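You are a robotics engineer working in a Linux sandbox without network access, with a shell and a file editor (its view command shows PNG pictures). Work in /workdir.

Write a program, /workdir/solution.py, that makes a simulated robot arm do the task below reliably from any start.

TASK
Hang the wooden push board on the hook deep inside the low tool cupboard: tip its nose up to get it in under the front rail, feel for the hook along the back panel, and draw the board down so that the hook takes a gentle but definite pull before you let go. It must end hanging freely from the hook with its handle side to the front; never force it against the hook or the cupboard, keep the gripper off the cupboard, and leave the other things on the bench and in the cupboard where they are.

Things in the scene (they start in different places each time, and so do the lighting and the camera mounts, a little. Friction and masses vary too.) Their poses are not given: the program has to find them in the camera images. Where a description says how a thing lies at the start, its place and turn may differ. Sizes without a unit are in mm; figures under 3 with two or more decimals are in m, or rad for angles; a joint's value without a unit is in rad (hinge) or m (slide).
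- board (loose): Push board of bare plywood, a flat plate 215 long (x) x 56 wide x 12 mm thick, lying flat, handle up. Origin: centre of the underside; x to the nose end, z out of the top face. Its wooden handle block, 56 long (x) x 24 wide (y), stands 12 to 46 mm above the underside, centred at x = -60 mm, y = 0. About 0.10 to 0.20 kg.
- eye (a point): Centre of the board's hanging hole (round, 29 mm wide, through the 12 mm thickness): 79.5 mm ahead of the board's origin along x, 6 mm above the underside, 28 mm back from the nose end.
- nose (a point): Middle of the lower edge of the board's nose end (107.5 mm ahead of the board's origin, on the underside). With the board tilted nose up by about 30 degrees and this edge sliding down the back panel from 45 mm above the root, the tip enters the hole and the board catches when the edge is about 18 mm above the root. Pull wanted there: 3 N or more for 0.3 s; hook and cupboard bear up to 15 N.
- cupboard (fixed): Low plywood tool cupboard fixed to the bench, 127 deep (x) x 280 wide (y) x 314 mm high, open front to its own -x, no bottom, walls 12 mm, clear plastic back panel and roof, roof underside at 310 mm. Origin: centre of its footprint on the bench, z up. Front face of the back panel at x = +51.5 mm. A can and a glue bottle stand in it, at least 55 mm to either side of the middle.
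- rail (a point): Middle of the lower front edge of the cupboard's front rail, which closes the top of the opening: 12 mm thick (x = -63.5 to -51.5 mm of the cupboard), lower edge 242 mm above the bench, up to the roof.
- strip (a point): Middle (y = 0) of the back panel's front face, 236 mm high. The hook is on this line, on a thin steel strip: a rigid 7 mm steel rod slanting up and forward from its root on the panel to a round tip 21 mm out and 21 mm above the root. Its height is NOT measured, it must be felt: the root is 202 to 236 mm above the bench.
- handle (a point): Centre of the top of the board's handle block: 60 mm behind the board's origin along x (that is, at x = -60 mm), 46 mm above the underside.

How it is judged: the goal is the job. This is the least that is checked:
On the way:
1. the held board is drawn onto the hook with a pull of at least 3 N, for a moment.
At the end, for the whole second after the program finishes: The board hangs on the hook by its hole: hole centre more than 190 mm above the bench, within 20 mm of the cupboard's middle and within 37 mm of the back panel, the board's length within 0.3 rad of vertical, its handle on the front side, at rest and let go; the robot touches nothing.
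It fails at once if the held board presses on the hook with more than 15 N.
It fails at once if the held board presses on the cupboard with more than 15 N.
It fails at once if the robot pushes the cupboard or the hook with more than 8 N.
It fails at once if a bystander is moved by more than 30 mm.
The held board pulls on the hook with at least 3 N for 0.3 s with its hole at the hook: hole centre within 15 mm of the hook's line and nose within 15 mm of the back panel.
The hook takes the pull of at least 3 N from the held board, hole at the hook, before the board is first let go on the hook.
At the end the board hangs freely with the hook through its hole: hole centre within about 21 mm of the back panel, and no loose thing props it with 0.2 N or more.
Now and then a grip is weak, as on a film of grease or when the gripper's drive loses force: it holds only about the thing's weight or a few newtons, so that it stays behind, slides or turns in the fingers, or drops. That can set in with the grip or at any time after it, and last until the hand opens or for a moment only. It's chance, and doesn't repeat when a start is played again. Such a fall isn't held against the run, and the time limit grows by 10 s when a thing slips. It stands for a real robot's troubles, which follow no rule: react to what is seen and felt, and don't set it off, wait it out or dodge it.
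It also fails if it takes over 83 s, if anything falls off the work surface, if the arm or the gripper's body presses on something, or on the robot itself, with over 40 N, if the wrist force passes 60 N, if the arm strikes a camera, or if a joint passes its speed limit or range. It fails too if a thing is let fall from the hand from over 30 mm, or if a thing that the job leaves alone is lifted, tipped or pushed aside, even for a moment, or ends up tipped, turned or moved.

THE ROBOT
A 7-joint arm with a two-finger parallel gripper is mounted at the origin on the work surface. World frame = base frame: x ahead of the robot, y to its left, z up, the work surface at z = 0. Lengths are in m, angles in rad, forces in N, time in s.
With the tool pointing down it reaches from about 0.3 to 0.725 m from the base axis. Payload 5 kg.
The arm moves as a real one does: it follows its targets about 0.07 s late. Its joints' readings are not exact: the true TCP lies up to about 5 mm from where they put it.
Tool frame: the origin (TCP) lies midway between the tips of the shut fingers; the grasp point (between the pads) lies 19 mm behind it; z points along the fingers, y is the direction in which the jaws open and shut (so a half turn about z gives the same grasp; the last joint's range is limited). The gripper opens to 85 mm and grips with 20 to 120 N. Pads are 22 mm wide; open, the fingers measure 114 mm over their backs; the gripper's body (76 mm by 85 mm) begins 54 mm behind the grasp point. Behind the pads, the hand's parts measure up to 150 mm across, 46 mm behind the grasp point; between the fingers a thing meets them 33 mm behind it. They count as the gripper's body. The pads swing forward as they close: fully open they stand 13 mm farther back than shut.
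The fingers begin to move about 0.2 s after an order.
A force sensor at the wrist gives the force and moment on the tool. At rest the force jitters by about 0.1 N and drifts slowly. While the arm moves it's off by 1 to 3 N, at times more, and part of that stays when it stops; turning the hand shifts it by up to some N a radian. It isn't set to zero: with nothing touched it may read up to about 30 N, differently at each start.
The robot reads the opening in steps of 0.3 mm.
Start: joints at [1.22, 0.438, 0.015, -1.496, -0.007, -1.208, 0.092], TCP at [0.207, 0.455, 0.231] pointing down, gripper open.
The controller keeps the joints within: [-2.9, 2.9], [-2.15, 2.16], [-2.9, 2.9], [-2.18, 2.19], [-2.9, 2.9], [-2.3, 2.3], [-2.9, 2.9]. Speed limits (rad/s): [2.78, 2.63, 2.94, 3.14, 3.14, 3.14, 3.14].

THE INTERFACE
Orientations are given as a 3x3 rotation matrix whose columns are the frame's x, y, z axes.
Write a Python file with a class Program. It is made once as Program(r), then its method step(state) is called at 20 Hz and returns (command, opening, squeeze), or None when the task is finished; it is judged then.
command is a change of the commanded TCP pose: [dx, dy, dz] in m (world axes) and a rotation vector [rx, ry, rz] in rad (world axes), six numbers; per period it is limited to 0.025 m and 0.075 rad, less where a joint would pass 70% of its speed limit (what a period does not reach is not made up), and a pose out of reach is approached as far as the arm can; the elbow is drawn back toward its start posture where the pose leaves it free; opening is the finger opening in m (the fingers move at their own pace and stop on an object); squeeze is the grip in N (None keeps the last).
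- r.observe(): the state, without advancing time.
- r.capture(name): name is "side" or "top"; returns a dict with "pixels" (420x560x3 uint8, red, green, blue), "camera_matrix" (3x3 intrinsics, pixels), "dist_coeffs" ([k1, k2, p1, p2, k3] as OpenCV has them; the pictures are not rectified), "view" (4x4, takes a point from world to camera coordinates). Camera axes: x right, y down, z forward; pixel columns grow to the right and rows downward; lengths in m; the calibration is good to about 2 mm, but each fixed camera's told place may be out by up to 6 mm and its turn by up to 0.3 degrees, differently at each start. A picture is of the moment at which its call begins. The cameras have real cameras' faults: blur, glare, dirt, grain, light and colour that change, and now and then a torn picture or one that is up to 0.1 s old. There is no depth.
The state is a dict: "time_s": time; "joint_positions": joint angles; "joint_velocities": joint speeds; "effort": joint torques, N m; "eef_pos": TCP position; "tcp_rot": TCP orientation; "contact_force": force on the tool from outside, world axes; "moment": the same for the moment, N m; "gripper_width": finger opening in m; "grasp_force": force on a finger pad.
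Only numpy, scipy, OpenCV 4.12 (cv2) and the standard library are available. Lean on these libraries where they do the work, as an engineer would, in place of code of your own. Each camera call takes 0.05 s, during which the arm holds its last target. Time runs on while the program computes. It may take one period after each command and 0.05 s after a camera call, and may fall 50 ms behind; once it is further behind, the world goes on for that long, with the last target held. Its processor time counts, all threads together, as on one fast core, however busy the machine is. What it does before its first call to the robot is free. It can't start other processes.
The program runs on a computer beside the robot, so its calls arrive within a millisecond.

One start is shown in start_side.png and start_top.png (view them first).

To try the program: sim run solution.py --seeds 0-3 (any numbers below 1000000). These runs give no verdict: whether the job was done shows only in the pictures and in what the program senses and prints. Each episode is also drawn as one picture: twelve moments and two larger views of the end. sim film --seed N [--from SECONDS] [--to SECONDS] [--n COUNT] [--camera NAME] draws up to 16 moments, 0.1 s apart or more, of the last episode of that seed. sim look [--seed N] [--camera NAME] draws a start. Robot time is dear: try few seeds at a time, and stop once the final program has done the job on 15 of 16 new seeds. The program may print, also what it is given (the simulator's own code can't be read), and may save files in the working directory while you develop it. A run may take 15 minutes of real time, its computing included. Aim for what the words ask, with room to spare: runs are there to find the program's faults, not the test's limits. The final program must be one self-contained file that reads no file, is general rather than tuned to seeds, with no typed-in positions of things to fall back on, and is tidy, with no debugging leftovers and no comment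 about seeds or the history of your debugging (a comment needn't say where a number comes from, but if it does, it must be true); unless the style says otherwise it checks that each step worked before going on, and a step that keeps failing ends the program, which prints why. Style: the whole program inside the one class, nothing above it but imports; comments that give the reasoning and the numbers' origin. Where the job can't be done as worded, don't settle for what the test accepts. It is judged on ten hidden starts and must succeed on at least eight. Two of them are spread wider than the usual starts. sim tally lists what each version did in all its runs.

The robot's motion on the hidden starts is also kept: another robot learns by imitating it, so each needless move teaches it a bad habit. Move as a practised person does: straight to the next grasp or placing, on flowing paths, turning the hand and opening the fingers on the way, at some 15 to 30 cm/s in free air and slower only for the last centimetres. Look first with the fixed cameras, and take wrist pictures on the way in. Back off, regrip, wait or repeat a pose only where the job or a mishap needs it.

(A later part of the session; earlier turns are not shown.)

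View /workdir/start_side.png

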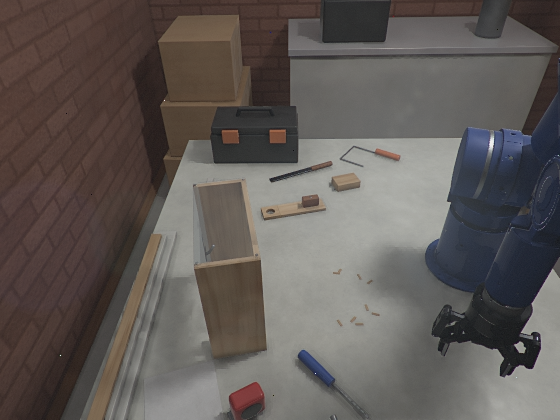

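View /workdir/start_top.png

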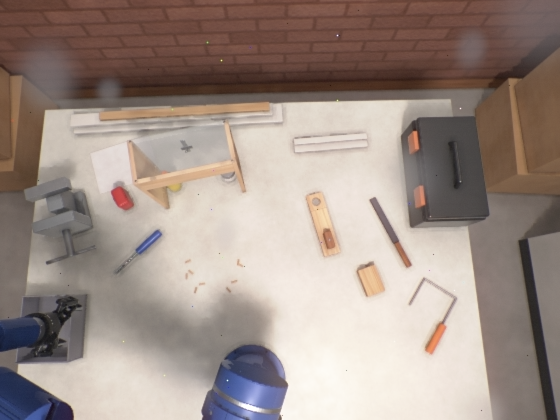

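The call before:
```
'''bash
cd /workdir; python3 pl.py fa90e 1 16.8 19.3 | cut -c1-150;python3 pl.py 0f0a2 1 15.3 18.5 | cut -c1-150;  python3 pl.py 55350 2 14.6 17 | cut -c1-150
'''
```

```text
16.84 draw_            n   49.7    0.2  223.2 |e   -0.6   -0.5   -0.9 |F    5.2    0.5    3.8 |M   0.04  -1.36   0.11 w 21.9 g 118   0.65  -1.77  -0.5
16.89 draw_            n   49.7    0.2  223.3 |e   -0.6   -0.5   -0.8 |F    5.8    0.5    3.9 |M   0.04  -1.42   0.12 w 21.9 g 118   0.65  -1.77  -0.5
16.94 draw_            n   49.7    0.2  223.3 |e   -0.6   -0.5   -0.7 |F    5.9    0.6    4.1 |M   0.05  -1.46   0.15 w 21.9 g 118   0.65  -1.77  -0.5
16.99 draw_            n   49.7    0.1  223.3 |e   -0.6   -0.4   -0.5 |F    6.3    0.7    4.2 |M   0.06  -1.50   0.17 w 21.9 g 118   0.65  -1.77  -0.5
17.04 hang/swing       n   49.6    0.1  223.3 |e   -0.9   -0.4    0.5 |F    6.6    0.7    4.2 |M   0.07  -1.55   0.19 w 21.9 g 118   0.65  -1.77  -0.5
17.09 hang/swing       n   49.6    0.1  223.3 |e   -1.2   -0.4    1.4 |F    6.9    0.6    4.2 |M   0.08  -1.57   0.19 w 21.9 g 118   0.65  -1.77  -0.5
17.14 hang/swing       n   49.5    0.2  223.5 |e   -1.3   -0.5    1.9 |F    7.8   -0.4    4.1 |M  -0.04  -1.66  -0.00 w 21.9 g 118   0.65  -1.77  -0.5
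17.19 hang/swing       n   49.3    0.5  224.0 |e   -1.2   -0.6    2.0 |F    9.1   -1.2    3.8 |M  -0.13  -1.68  -0.18 w 21.9 g 118   0.65  -1.77  -0.5
17.24 hang/swing       n   48.9    0.3  224.5 |e   -0.9   -0.8    2.1 |F   10.1   -0.0    4.4 |M  -0.03  -1.88   0.02 w 21.9 g 117   0.65  -1.77  -0.5
17.29 hang/swing       n   48.3    0.2  225.4 |e   -0.0   -1.1    0.8 |F   11.5   -0.4    4.8 |M  -0.04  -2.06  -0.03 w 21.9 g 117   0.66  -1.78  -0.5
17.34 hang/swing       n   47.6   -0.0  226.4 |e    1.7   -1.0   -0.6 |F    6.7    0.0    2.8 |M   0.01  -1.21   0.08 w 21.9 g 117   0.67  -1.78  -0.5
17.39 hang/swing       n   46.9   -0.2  227.7 |e    2.7   -1.0   -2.4 |F    0.7   -0.2    0.8 |M   0.00  -0.15  -0.00 w 21.9 g 118   0.68  -1.79  -0.5
17.44 hang/swing       n   46.5   -0.1  228.9 |e    3.4   -1.2   -4.0 |F   -0.1   -0.5    0.1 |M  -0.01   0.05  -0.01 w 21.9 g 118   0.69  -1.80  -0.5
17.49 hang/swing       n   46.7    0.2  229.8 |e    3.4   -1.6   -5.3 |F    0.0   -0.4   -0.7 |M   0.01   0.03  -0.01 w 21.9 g 117   0.70  -1.81  -0.4
17.54 hang/swing       n   46.9    0.4  230.2 |e    3.5   -1.8   -6.0 |F   -0.0    0.4    0.1 |M   0.02   0.04  -0.01 w 21.9 g 117   0.72  -1.82  -0.4
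17.59 hang/swing       n   47.0    0.3  230.2 |e    3.9   -1.8   -6.4 |F   -0.1   -0.2    0.3 |M   0.02   0.07  -0.02 w 21.9 g 117   0.74  -1.83  -0.4
17.64 hang/swing       n   46.9    0.1  230.1 |e    4.4   -1.7   -6.7 |F    0.6   -0.3   -0.0 |M   0.01   0.08  -0.03 w 21.9 g 117   0.76  -1.84  -0.4
17.69 hang/swing       n   46.9   -0.0  230.1 |e    4.8   -1.7   -7.1 |F    0.1   -0.3    0.1 |M   0.02   0.10  -0.04 w 21.9 g 117   0.78  -1.86  -0.3
17.74 hang/swing       n   46.9   -0.1  230.2 |e    5.3   -1.6   -7.2 |F    0.1    0.1   -0.1 |M   0.03   0.12  -0.04 w 21.9 g 117   0.80  -1.87  -0.3
17.79 hang/swing       n   46.9   -0.2  230.4 |e    5.5   -1.6   -7.3 |F    0.2    0.6   -0.6 |M   0.04   0.15  -0.03 w 21.9 g 117   0.83  -1.88  -0.2
17.84 hang/swing       n   46.9   -0.2  230.9 |e    5.7   -1.5   -7.3 |F   -0.2    0.1   -0.9 |M   0.05   0.16  -0.03 w 21.9 g 117   0.86  -1.89  -0.2
17.89 hang/swing       n   47.0    0.2  231.6 |e    5.6   -1.2   -7.4 |F    0.1    0.5   -0.4 |M   0.05   0.18  -0.04 w 21.9 g 117   0.89  -1.91  -0.2
17.94 hang/swing       n   47.0    0.3  232.2 |e    5.7   -0.8   -7.5 |F    0.6    0.6    0.3 |M   0.06   0.20  -0.04 w 21.9 g 117   0.92  -1.92  -0.1
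17.99 hang/swing       n   46.9    0.1  232.6 |e    5.9   -0.5   -7.4 |F    0.5   -0.3    0.9 |M   0.06   0.23  -0.06 w 21.9 g 117   0.95  -1.93  -0.1
18.04 hang/swing       n   46.8    0.1  232.9 |e    6.1   -0.4   -7.3 |F    0.5   -0.5    0.6 |M   0.07   0.25  -0.06 w 21.9 g 117   0.97  -1.93  -0.0
18.09 hang/swing       n   46.8    0.3  233.1 |e    6.3   -0.5   -7.1 |F   -0.1    0.5   -0.5 |M   0.07   0.27  -0.06 w 21.9 g 117   1.00  -1.94  -0.0
18.14 hang/swing       n   46.7    0.4  233.3 |e    6.5   -0.5   -6.8 |F   -0.8    0.5   -0.7 |M   0.09   0.29  -0.06 w 21.9 g 117   1.02  -1.95   0.0
18.19 hang/swing       n   46.6    0.5  233.4 |e    6.7   -0.6   -6.5 |F    0.3    0.1   -0.4 |M   0.08   0.31  -0.07 w 21.9 g 117   1.04  -1.95   0.0
18.24 hang/swing       n   46.6    0.4  233.5 |e    6.9   -0.6   -6.3 |F    0.3    0.3    0.7 |M   0.10   0.32  -0.07 w 21.9 g 117   1.06  -1.96   0.0
18.29 hang/swing       n   46.5   -0.1  233.7 |e    7.0   -0.5   -6.0 |F   -0.7   -0.6   -0.3 |M   0.10   0.34  -0.08 w 21.9 g 117   1.07  -1.96   0.1
18.34 hang/swing       n   46.5   -0.1  233.8 |e    7.2   -0.5   -5.7 |F   -0.7    0.3    0.3 |M   0.11   0.36  -0.08 w 21.9 g 117   1.09  -1.97   0.1
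18.39 hang/swing       n   46.5   -0.2  233.9 |e    7.1   -0.4   -5.4 |F   -0.4    0.3    0.3 |M   0.12   0.37  -0.08 w 21.9 g 117   1.10  -1.97   0.2
18.44 hang/swing       n   46.5   -0.2  234.0 |e    7.0   -0.4   -5.1 |F   -0.1   -0.1    0.3 |M   0.12   0.39  -0.07 w 21.9 g 117   1.11  -1.97   0.2
18.49 hang/swing       n   46.5   -0.2  234.0 |e    6.8   -0.3   -4.8 |F    1.1    0.4    2.1 |M   0.12  -0.04  -0.10 w 21.9 g 118   1.12  -1.97   0.2
18.54 hang/swing       n   46.6   -0.1  234.0 |e    6.5   -0.2   -4.5 |F    1.6    0.3    4.4 |M   0.15  -0.46  -0.12 w 21.9 g 118   1.13  -1.97   0.2
18.59 hang/swing       n   46.7   -0.2  234.0 |e    6.5    0.1   -3.5 |F    3.6    0.7    6.9 |M   0.13  -1.23   0.07 w 21.9 g 118   1.13  -1.97   0.3
18.64 hang/swing       n   46.7   -0.6  234.1 |e    6.6    1.0   -2.5 |F    5.6    2.8   10.9 |M   0.13  -2.07   0.47 w 21.9 g 118   1.14  -1.97   0.3
18.69 hang/swing       n   46.6   -1.3  234.2 |e    6.7    2.3   -1.6 |F    5.8    5.2   13.3 |M   0.09  -2.52   1.01 w 21.9 g 118   1.14  -1.97   0.3
18.74 hang/swing       n   46.7   -2.0  234.3 |e    6.6    3.6   -0.9 |F    3.0    4.7   10.2 |M   0.10  -1.86   1.02 w 21.9 g 118   1.14  -1.97   0.3
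18.79 hang/swing       n   47.0   -2.6  234.4 |e    6.3    4.4   -0.2 |F    1.4    3.2    7.7 |M   0.12  -1.25   0.57 w 21.9 g 118   1.14  -1.97   0.3
18.84 hang/swing       n   47.2   -3.1  234.7 |e    5.9    4.6   -0.2 |F    1.5    1.2    5.6 |M   0.18  -0.59   0.05 w 21.9 g 118   1.15  -1.97   0.4
18.89 hang/swing       n   47.4   -3.5  235.0 |e    5.4    4.8   -0.6 |F    0.0   -0.0    1.2 |M   0.18   0.32  -0.11 w 21.9 g 118   1.15  -1.96   0.4
18.94 hang/swing       n   47.6   -3.9  235.8 |e    4.7    5.3   -1.4 |F   -0.7   -0.1    0.3 |M   0.18   0.52  -0.10 w 21.9 g 118   1.15  -1.96   0.4
18.99 hang/swing       n   47.9   -4.4  237.0 |e    3.7    5.8   -2.4 |F   -0.2    0.0   -0.6 |M   0.17   0.51  -0.11 w 21.9 g 118   1.15  -1.96   0.4
19.04 hang/swing       n   48.1   -4.9  238.3 |e    2.7    6.3   -3.5 |F    0.2   -0.3   -0.5 |M   0.17   0.53  -0.12 w 21.9 g 118   1.15  -1.96   0.4
19.09 hang             p  -26.1   -6.2   90.6 |e    1.3    6.4   -4.1 |F    0.6   -0.6   -0.2 |M   0.16   0.50  -0.15 w 21.9 g 118   1.15  -1.96   0.4
19.14 hang             p  -25.3   -4.8   90.4 |e    0.5    5.0   -3.9 |F    1.1   -0.9   -0.1 |M   0.17   0.47  -0.14 w 21.9 g 118   1.15  -1.95   0.4
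19.19 hang             p  -25.5   -2.8   88.9 |e    0.7    3.0   -2.4 |F    0.5    0.2   -0.4 |M   0.20   0.49  -0.08 w 21.9 g 118   1.15  -1.95   0.4
19.24 hang             p  -26.1   -1.4   86.5 |e    1.3    1.6    0.1 |F    1.1   -0.5    2.6 |M   0.15  -0.27  -0.14 w 21.9 g 118   1.15  -1.95   0.4
19.29 hang             p  -25.7   -0.1   85.8 |e    0.8    0.3    0.7 |F    5.6   -0.8   10.7 |M   0.22  -1.76  -0.33 w 21.9 g 118   1.14  -1.95   0.4
15.32 draw_            n   49.4    0.3  237.9 |e   -0.7   -0.5   -1.0 |F    2.9    0.2    3.2 |M   0.04  -0.91   0.07 w 21.9 g 118   0.76  -1.78  -0.5
15.38 draw_            n   49.4    0.3  237.9 |e   -0.7   -0.5   -1.0 |F    3.2    0.5    3.5 |M   0.05  -1.01   0.11 w 21.9 g 118   0.76  -1.78  -0.5
15.43 draw_            n   49.4    0.2  237.8 |e   -0.7   -0.5   -1.0 |F    3.6    0.4    3.9 |M   0.05  -1.13   0.12 w 21.9 g 118   0.76  -1.78  -0.5
15.47 draw_            n   49.4    0.2  237.8 |e   -0.7   -0.5   -0.9 |F    4.1    0.5    4.4 |M   0.06  -1.24   0.13 w 21.9 g 118   0.76  -1.78  -0.5
15.53 draw_            n   49.4    0.2  237.7 |e   -0.7   -0.5   -0.8 |F    4.6    0.7    4.8 |M   0.07  -1.38   0.15 w 21.9 g 118   0.76  -1.78  -0.5
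15.57 draw_            n   49.4    0.2  237.7 |e   -0.7   -0.4   -0.5 |F    5.4    0.8    5.0 |M   0.09  -1.54   0.18 w 21.9 g 118   0.76  -1.78  -0.5
15.62 draw_            n   49.4    0.1  237.7 |e   -0.7   -0.4   -0.3 |F    5.7    1.0    5.1 |M   0.09  -1.58   0.21 w 21.9 g 118   0.76  -1.78  -0.5
15.68 draw_            n   49.4    0.1  237.7 |e   -0.7   -0.4   -0.0 |F    6.0    1.1    5.0 |M   0.11  -1.63   0.23 w 21.9 g 118   0.76  -1.78  -0.5
15.72 draw_            n   49.4    0.1  237.7 |e   -0.7   -0.4   -0.0 |F    6.2    0.3    5.3 |M   0.04  -1.68   0.10 w 21.9 g 118   0.76  -1.78  -0.5
15.78 draw_            n   49.4    0.1  237.7 |e   -0.7   -0.4   -0.0 |F    6.3    0.9    5.1 |M   0.10  -1.67   0.22 w 21.9 g 118   0.76  -1.78  -0.5
15.82 hang/swing       n   49.4    0.1  237.8 |e   -1.0   -0.4    1.0 |F    6.6    1.0    5.4 |M   0.12  -1.73   0.25 w 21.9 g 118   0.76  -1.78  -0.5
15.88 hang/swing       n   49.4    0.1  237.8 |e   -1.3   -0.4    1.8 |F    7.1    1.0    5.3 |M   0.11  -1.77   0.24 w 21.9 g 118   0.76  -1.78  -0.5
15.93 hang/swing       n   49.3    0.2  237.9 |e   -1.3   -0.4    2.3 |F    8.1   -0.0    5.3 |M   0.00  -1.86   0.03 w 21.9 g 118   0.76  -1.78  -0.5
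15.97 hang/swing       n   49.1    0.4  238.3 |e   -1.2   -0.5    2.5 |F    9.4   -1.0    4.8 |M  -0.09  -1.97  -0.13 w 21.9 g 118   0.76  -1.78  -0.5
16.02 hang/swing       n   48.8    0.5  238.9 |e   -1.1   -0.7    2.6 |F   12.1   -0.8    4.7 |M  -0.08  -2.16  -0.10 w 21.9 g 118   0.76  -1.78  -0.5
16.07 hang/swing       n   48.3    0.3  239.5 |e   -0.2   -0.9    1.4 |F   13.1   -0.3    6.1 |M  -0.01  -2.57   0.02 w 21.9 g 118   0.77  -1.78  -0.5
16.12 hang/swing       n   47.7    0.2  240.3 |e    1.6   -0.9    0.5 |F    8.9    0.2    4.3 |M   0.01  -1.76   0.07 w 21.9 g 118   0.78  -1.79  -0.5
16.18 hang/swing       n   47.1    0.1  241.4 |e    2.7   -0.8   -1.1 |F    4.1    0.1    1.8 |M   0.02  -0.81   0.05 w 21.9 g 118   0.79  -1.80  -0.5
16.23 hang/swing       n   46.5   -0.1  242.6 |e    3.6   -0.8   -2.8 |F   -0.5   -0.6    0.4 |M  -0.02   0.07  -0.00 w 21.9 g 118   0.80  -1.81  -0.5
16.27 hang/swing       n   46.7    0.0  243.9 |e    3.7   -1.2   -4.5 |F   -0.1   -0.1    0.3 |M  -0.01   0.04  -0.00 w 21.9 g 118   0.81  -1.82  -0.4
16.32 hang/swing       n   47.0    0.3  244.9 |e    3.6   -1.5   -5.8 |F    0.2   -0.4    0.8 |M   0.01   0.03   0.00 w 21.9 g 118   0.82  -1.83  -0.4
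16.38 hang/swing       n   47.0    0.3  245.2 |e    3.8   -1.6   -6.4 |F    0.3    0.2    0.4 |M   0.01   0.05  -0.00 w 21.9 g 118   0.84  -1.84  -0.4
16.43 hang/swing       n   47.0    0.1  245.2 |e    4.3   -1.5   -6.8 |F   -0.6    0.1   -0.6 |M  -0.01   0.07   0.00 w 21.9 g 118   0.86  -1.85  -0.4
16.48 hang/swing       n   46.9   -0.0  245.1 |e    4.8   -1.4   -7.2 |F   -0.2    0.9    0.0 |M  -0.00   0.10   0.00 w 21.9 g 118   0.88  -1.87  -0.3
16.52 hang/swing       n   46.8   -0.2  245.2 |e    5.3   -1.4   -7.3 |F   -0.4    0.1   -0.2 |M  -0.01   0.11  -0.00 w 21.9 g 118   0.90  -1.88  -0.3
16.57 hang/swing       n   46.8   -0.3  245.4 |e    5.6   -1.3   -7.2 |F   -0.7   -0.6    0.0 |M  -0.00   0.13  -0.00 w 21.9 g 118   0.92  -1.90  -0.2
16.62 hang/swing       n   46.8   -0.3  245.7 |e    5.9   -1.2   -7.1 |F   -0.6   -0.2   -0.2 |M   0.01   0.15   0.01 w 21.9 g 118   0.95  -1.91  -0.2
16.68 hang/swing       n   46.8   -0.1  246.3 |e    5.9   -0.8   -7.2 |F   -0.7   -0.3    0.1 |M  -0.00   0.17   0.01 w 21.9 g 118   0.98  -1.92  -0.1
16.73 hang/swing       n   46.8    0.2  246.9 |e    5.9   -0.4   -7.3 |F    0.1    0.5    0.6 |M   0.00   0.16  -0.00 w 21.9 g 118   1.01  -1.93  -0.1
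16.77 hang/swing       n   46.7   -0.0  247.3 |e    6.2   -0.1   -7.2 |F   -0.1    0.5    0.5 |M  -0.00   0.19   0.00 w 21.9 g 118   1.04  -1.95  -0.1
16.82 hang/swing       n   46.6   -0.1  247.6 |e    6.4   -0.0   -7.1 |F   -0.1   -0.3    0.2 |M  -0.00   0.21   0.00 w 21.9 g 118   1.06  -1.95  -0.0
16.88 hang/swing       n   46.6    0.0  247.9 |e    6.5   -0.0   -6.9 |F    0.1    0.2   -0.3 |M   0.01   0.22   0.01 w 21.9 g 118   1.08  -1.96  -0.0
16.93 hang/swing       n   46.5    0.1  248.1 |e    6.7   -0.1   -6.7 |F    0.1    0.4    0.6 |M   0.01   0.23   0.01 w 21.9 g 118   1.10  -1.97   0.0
16.98 hang/swing       n   46.4   -0.1  248.2 |e    6.9   -0.1   -6.4 |F   -0.2    0.1    0.2 |M   0.01   0.26   0.02 w 21.9 g 118   1.12  -1.98   0.0
17.02 hang/swing       n   46.4   -0.4  248.3 |e    7.1   -0.1   -6.1 |F   -0.2   -0.0    0.6 |M   0.01   0.26  -0.01 w 21.9 g 118   1.14  -1.99   0.1
17.07 hang/swing       n   46.3   -0.3  248.4 |e    7.2   -0.1   -5.8 |F    0.3    0.3    0.5 |M   0.01   0.27   0.00 w 21.9 g 118   1.15  -1.99   0.1
17.12 hang/swing       n   46.3   -0.3  248.5 |e    7.4   -0.1   -5.6 |F    0.2    0.9    0.2 |M   0.01   0.29   0.00 w 21.9 g 118   1.17  -2.00   0.1
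17.18 hang/swing       n   46.3   -0.3  248.7 |e    7.3   -0.0   -5.2 |F    0.4    0.6    0.4 |M   0.01   0.31   0.00 w 21.9 g 118   1.18  -2.00   0.2
17.23 hang/swing       n   46.3   -0.3  248.8 |e    7.2    0.0   -5.0 |F   -0.3    0.0    0.6 |M   0.01   0.31   0.01 w 21.9 g 118   1.18  -2.00   0.2
17.27 hang/swing       n   46.2   -0.3  248.6 |e    7.2    0.2   -4.6 |F   -0.0    0.1    0.1 |M   0.00   0.32   0.01 w 21.9 g 118   1.19  -2.01   0.3
17.32 hang/swing       n   46.2   -0.3  248.3 |e    7.0    0.3   -4.0 |F   -0.0   -0.0    0.3 |M   0.01   0.34   0.01 w 21.9 g 118   1.20  -2.01   0.3
17.38 hang/swing       n   46.3   -0.3  247.9 |e    6.7    0.4   -3.4 |F    0.2    0.9    0.2 |M   0.02   0.21   0.06 w 21.9 g 118   1.20  -2.01   0.3
17.43 hang/swing       n   46.6   -0.8  248.2 |e    6.0    1.0   -3.5 |F    0.5    0.0    0.3 |M   0.03   0.39   0.02 w 21.9 g 118   1.20  -2.01   0.3
17.48 hang/swing       n   47.0   -2.1  249.1 |e    5.1    2.3   -4.0 |F   -0.1   -0.9   -1.0 |M   0.02   0.39   0.02 w 21.9 g 118   1.20  -2.01   0.4
17.52 hang/swing       n   47.3   -3.6  250.5 |e    4.1    3.9   -5.0 |F    0.2   -0.7   -0.6 |M   0.01   0.36   0.00 w 21.9 g 118   1.20  -2.01   0.4
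17.57 hang/swing       n   47.4   -4.5  251.7 |e    3.5    5.0   -5.9 |F   -0.4   -0.5   -0.1 |M  -0.01   0.34  -0.02 w 21.9 g 118   1.20  -2.01   0.4
17.62 hang/swing       n   47.1   -4.5  252.0 |e    3.3    5.2   -6.0 |F   -0.1   -0.2   -0.2 |M   0.00   0.35  -0.01 w 21.9 g 118   1.20  -2.01   0.4
17.68 hang/swing       n   46.5   -3.6  251.5 |e    3.6    4.6   -5.4 |F   -0.3    0.4   -0.1 |M   0.02   0.38   0.02 w 21.9 g 118   1.20  -2.01   0.4
17.73 hang/swing       n   45.9   -2.8  250.7 |e    4.0    3.9   -4.5 |F   -0.1    0.7   -0.6 |M   0.03   0.40   0.03 w 21.9 g 118   1.20  -2.01   0.5
17.77 hang/swing       n   45.5   -2.5  249.9 |e    4.3    3.7   -3.6 |F    0.2    0.4   -0.3 |M   0.02   0.39   0.03 w 21.9 g 118   1.20  -2.01   0.5
17.82 hang/swing       n   45.3   -2.3  249.3 |e    4.1    3.5   -2.8 |F    1.4   -0.4    2.0 |M   0.02  -0.19  -0.11 w 21.9 g 118   1.19  -2.01   0.5
17.88 hang             p  -28.1    0.5   96.7 |e    2.8    2.9   -2.2 |F    0.2   -0.3    2.4 |M   0.03  -0.30  -0.15 w 21.9 g 118   1.19  -2.01   0.5
17.93 hang             p  -26.8    1.4   96.1 |e    1.5    2.0   -1.6 |F    0.8   -0.9    5.3 |M   0.03  -0.79  -0.10 w 21.9 g 118   1.19  -2.01   0.5
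17.98 hang             p  -25.6    1.9   95.3 |e    0.3    1.5   -0.8 |F    4.8   -0.8   13.9 |M   0.04  -2.69  -0.13 w 21.9 g 118   1.18  -2.00   0.5
18.02 hang             p  -24.8    1.9   94.8 |e   -0.6    1.5   -0.3 |F    5.0    1.0   17.0 |M  -0.01  -3.28   0.18 w 21.9 g 119   1.18  -2.00   0.5
18.07 hang             p  -24.3    1.5   94.6 |e   -1.0    1.9   -0.1 |F    4.4    2.7   15.6 |M  -0.09  -3.05   0.61 w 21.9 g 119   1.17  -2.00   0.5
18.12 hang             p  -24.5    1.1   94.3 |e   -0.8    2.3    0.2 |F    0.1   -0.5    1.2 |M  -0.01   0.09  -0.02 w 27.7 g 0   1.17  -2.00   0.55
18.18 hang/glide       p  -24.7    1.3   93.9 |e   -1.5    2.1    1.1 |F    0.3    0.1    2.1 |M   0.01   0.07   0.00 w 35.2 g 0   1.17  -2.00   0.55
18.23 hang/glide       p  -25.0    2.0   93.7 |e   -3.2    1.4    2.5 |F   -0.0   -0.7    0.8 |M  -0.00   0.12  -0.01 w 42.4 g 0   1.17  -2.00   0.55
18.27 hang/glide       p  -25.8    2.7   93.4 |e   -5.3    0.7    4.6 |F    0.8    0.6    1.2 |M   0.02   0.08   0.03 w 44.9 g 0   1.16  -2.00   0.55
18.32 hang/glide       p  -28.0    2.4   92.7 |e   -6.9    1.0    7.6 |F    0.3   -0.2    0.2 |M   0.01   0.13   0.01 w 44.9 g 0   1.16  -2.00   0.53
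18.38 hang/glide       p  -30.7    1.9   93.5 |e   -9.1    1.5    9.7 |F    0.2   -0.1    1.3 |M   0.01   0.11  -0.01 w 44.9 g 0   1.16  -2.00   0.51
18.43 hang/glide       p  -34.1    2.1   95.3 |e  -11.1    1.3   11.2 |F    0.4   -1.0    1.7 |M   0.01   0.07   0.01 w 44.9 g 0   1.16  -2.00   0.47
18.48 hang/glide       p  -39.1    2.6   97.2 |e  -11.5    0.8   12.5 |F   -0.1   -0.8    1.0 |M   0.01   0.06   0.01 w 44.9 g 0   1.16  -2.00   0.43
14.69 draw_            n   50.0    1.0  252.1 |e   -0.5   -0.9   -0.8 |F    4.8    1.3    3.8 |M   0.14  -1.24   0.27 w 21.9 g 117   0.47  -1.69  -0.6
14.79 hang/swing       n   50.0    1.0  252.1 |e   -0.8   -0.9    0.4 |F    4.9    1.4    3.8 |M   0.13  -1.26   0.27 w 21.9 g 117   0.47  -1.69  -0.6
14.89 hang/swing       n   50.0    0.8  252.0 |e   -1.2   -0.9    2.2 |F    9.2    2.4    5.5 |M   0.25  -2.10   0.45 w 21.9 g 117   0.47  -1.69  -0.6
14.99 hang/swing       n   49.9    0.2  252.0 |e   -1.3   -0.3    3.6 |F    8.8    3.0    5.9 |M   0.32  -2.10   0.63 w 21.9 g 117   0.48  -1.69  -0.6
15.09 hang/swing       n   49.4   -0.7  253.1 |e    0.9    0.7    1.8 |F    9.5    2.4    4.3 |M   0.31  -1.89   0.62 w 21.9 g 117   0.49  -1.70  -0.6
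15.19 hang/swing       n   48.4   -1.9  255.0 |e    3.0    1.5   -1.1 |F   -0.1   -0.3   -0.3 |M  -0.02   0.05  -0.02 w 21.9 g 117   0.50  -1.72  -0.5
15.29 hang/swing       n   49.0   -2.0  257.8 |e    2.9    1.1   -4.5 |F    0.1   -0.1    0.8 |M  -0.00   0.04  -0.01 w 21.9 g 117   0.53  -1.74  -0.5
15.39 hang/swing       n   49.0   -1.9  258.3 |e    3.6    0.8   -5.8 |F    0.6   -0.6    0.3 |M  -0.01   0.11  -0.01 w 21.9 g 117   0.56  -1.77  -0.4
15.49 hang/swing       n   48.7   -2.0  258.1 |e    4.7    0.8   -6.0 |F   -0.2    0.2    0.0 |M  -0.02   0.14  -0.02 w 21.9 g 117   0.60  -1.80  -0.4
15.59 hang/swing       n   48.5   -2.1  258.4 |e    5.4    0.7   -5.7 |F    0.1    0.1    0.1 |M   0.00   0.17  -0.01 w 21.9 g 117   0.65  -1.83  -0.3
15.69 hang/swing       n   48.2   -2.4  258.9 |e    6.0    1.4   -5.3 |F   -1.0   -0.4    0.3 |M  -0.01   0.23  -0.02 w 21.9 g 117   0.71  -1.86  -0.2
15.79 hang/swing       n   48.3   -1.6  260.0 |e    6.0    1.7   -5.5 |F   -0.4   -0.3    0.0 |M  -0.00   0.24  -0.02 w 21.9 g 117   0.76  -1.88  -0.1
15.89 hang/swing       n   48.1   -1.6  260.3 |e    6.5    1.8   -4.9 |F    0.1   -0.7   -0.1 |M   0.01   0.28  -0.04 w 21.9 g 117   0.82  -1.90  -0.0
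15.99 hang/swing       n   47.9   -1.5  260.3 |e    7.0    1.9   -4.2 |F   -0.3   -0.6   -0.4 |M   0.01   0.31  -0.03 w 21.9 g 117   0.86  -1.91   0.0
16.09 hang/swing       n   47.8   -2.3  260.3 |e    7.4    2.0   -3.4 |F   -0.2   -0.6   -1.0 |M   0.01   0.34  -0.04 w 21.9 g 117   0.89  -1.92   0.1
16.19 hang/swing       n   47.9   -2.3  260.5 |e    7.1    2.0   -2.7 |F    0.1   -0.4    2.0 |M   0.01  -0.20  -0.08 w 21.9 g 117   0.92  -1.93   0.1
16.29 hang/swing       n   48.1   -2.2  260.6 |e    6.5    2.1   -1.7 |F    1.3   -0.7    6.0 |M   0.02  -1.05  -0.09 w 21.9 g 118   0.94  -1.93   0.2
16.39 hang/swing       n   48.7   -2.1  260.5 |e    5.8    2.2    0.5 |F    2.4    0.4   10.3 |M   0.04  -1.95  -0.01 w 21.9 g 118   0.95  -1.94   0.3
16.49 hang/swing       n   48.8   -2.8  260.7 |e    5.5    3.5    2.3 |F    1.5    2.4   11.8 |M   0.00  -2.19   0.63 w 21.9 g 118   0.95  -1.94   0.3
16.59 hang/swing       n   48.5   -3.8  261.4 |e    5.7    5.6    3.2 |F    2.4    4.8    9.1 |M  -0.05  -1.73   1.27 w 21.9 g 117   0.95  -1.94   0.3
16.69 hang/swing       n   48.5   -5.5  262.5 |e    5.1    7.4    2.2 |F    1.1    2.6    1.2 |M  -0.01   0.13   0.59 w 21.9 g 117   0.96  -1.93   0.4
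16.79 hang/swing       n   48.9   -7.3  264.8 |e    3.4    9.0    0.0 |F   -0.1   -0.5   -0.1 |M   0.02   0.44  -0.09 w 21.9 g 117   0.96  -1.93   0.4
16.89 hang             p  -24.1   -9.5  114.9 |e    1.5    7.7   -0.3 |F   -0.0   -0.6   -0.0 |M   0.01   0.42  -0.11 w 21.9 g 117   0.96  -1.93   0.4
16.99 hang             p  -24.5   -5.2  111.4 |e    2.0    3.5    3.2 |F   -0.1   -0.0   -0.4 |M   0.04   0.41  -0.07 w 21.9 g 117   0.95  -1.92   0.4
```

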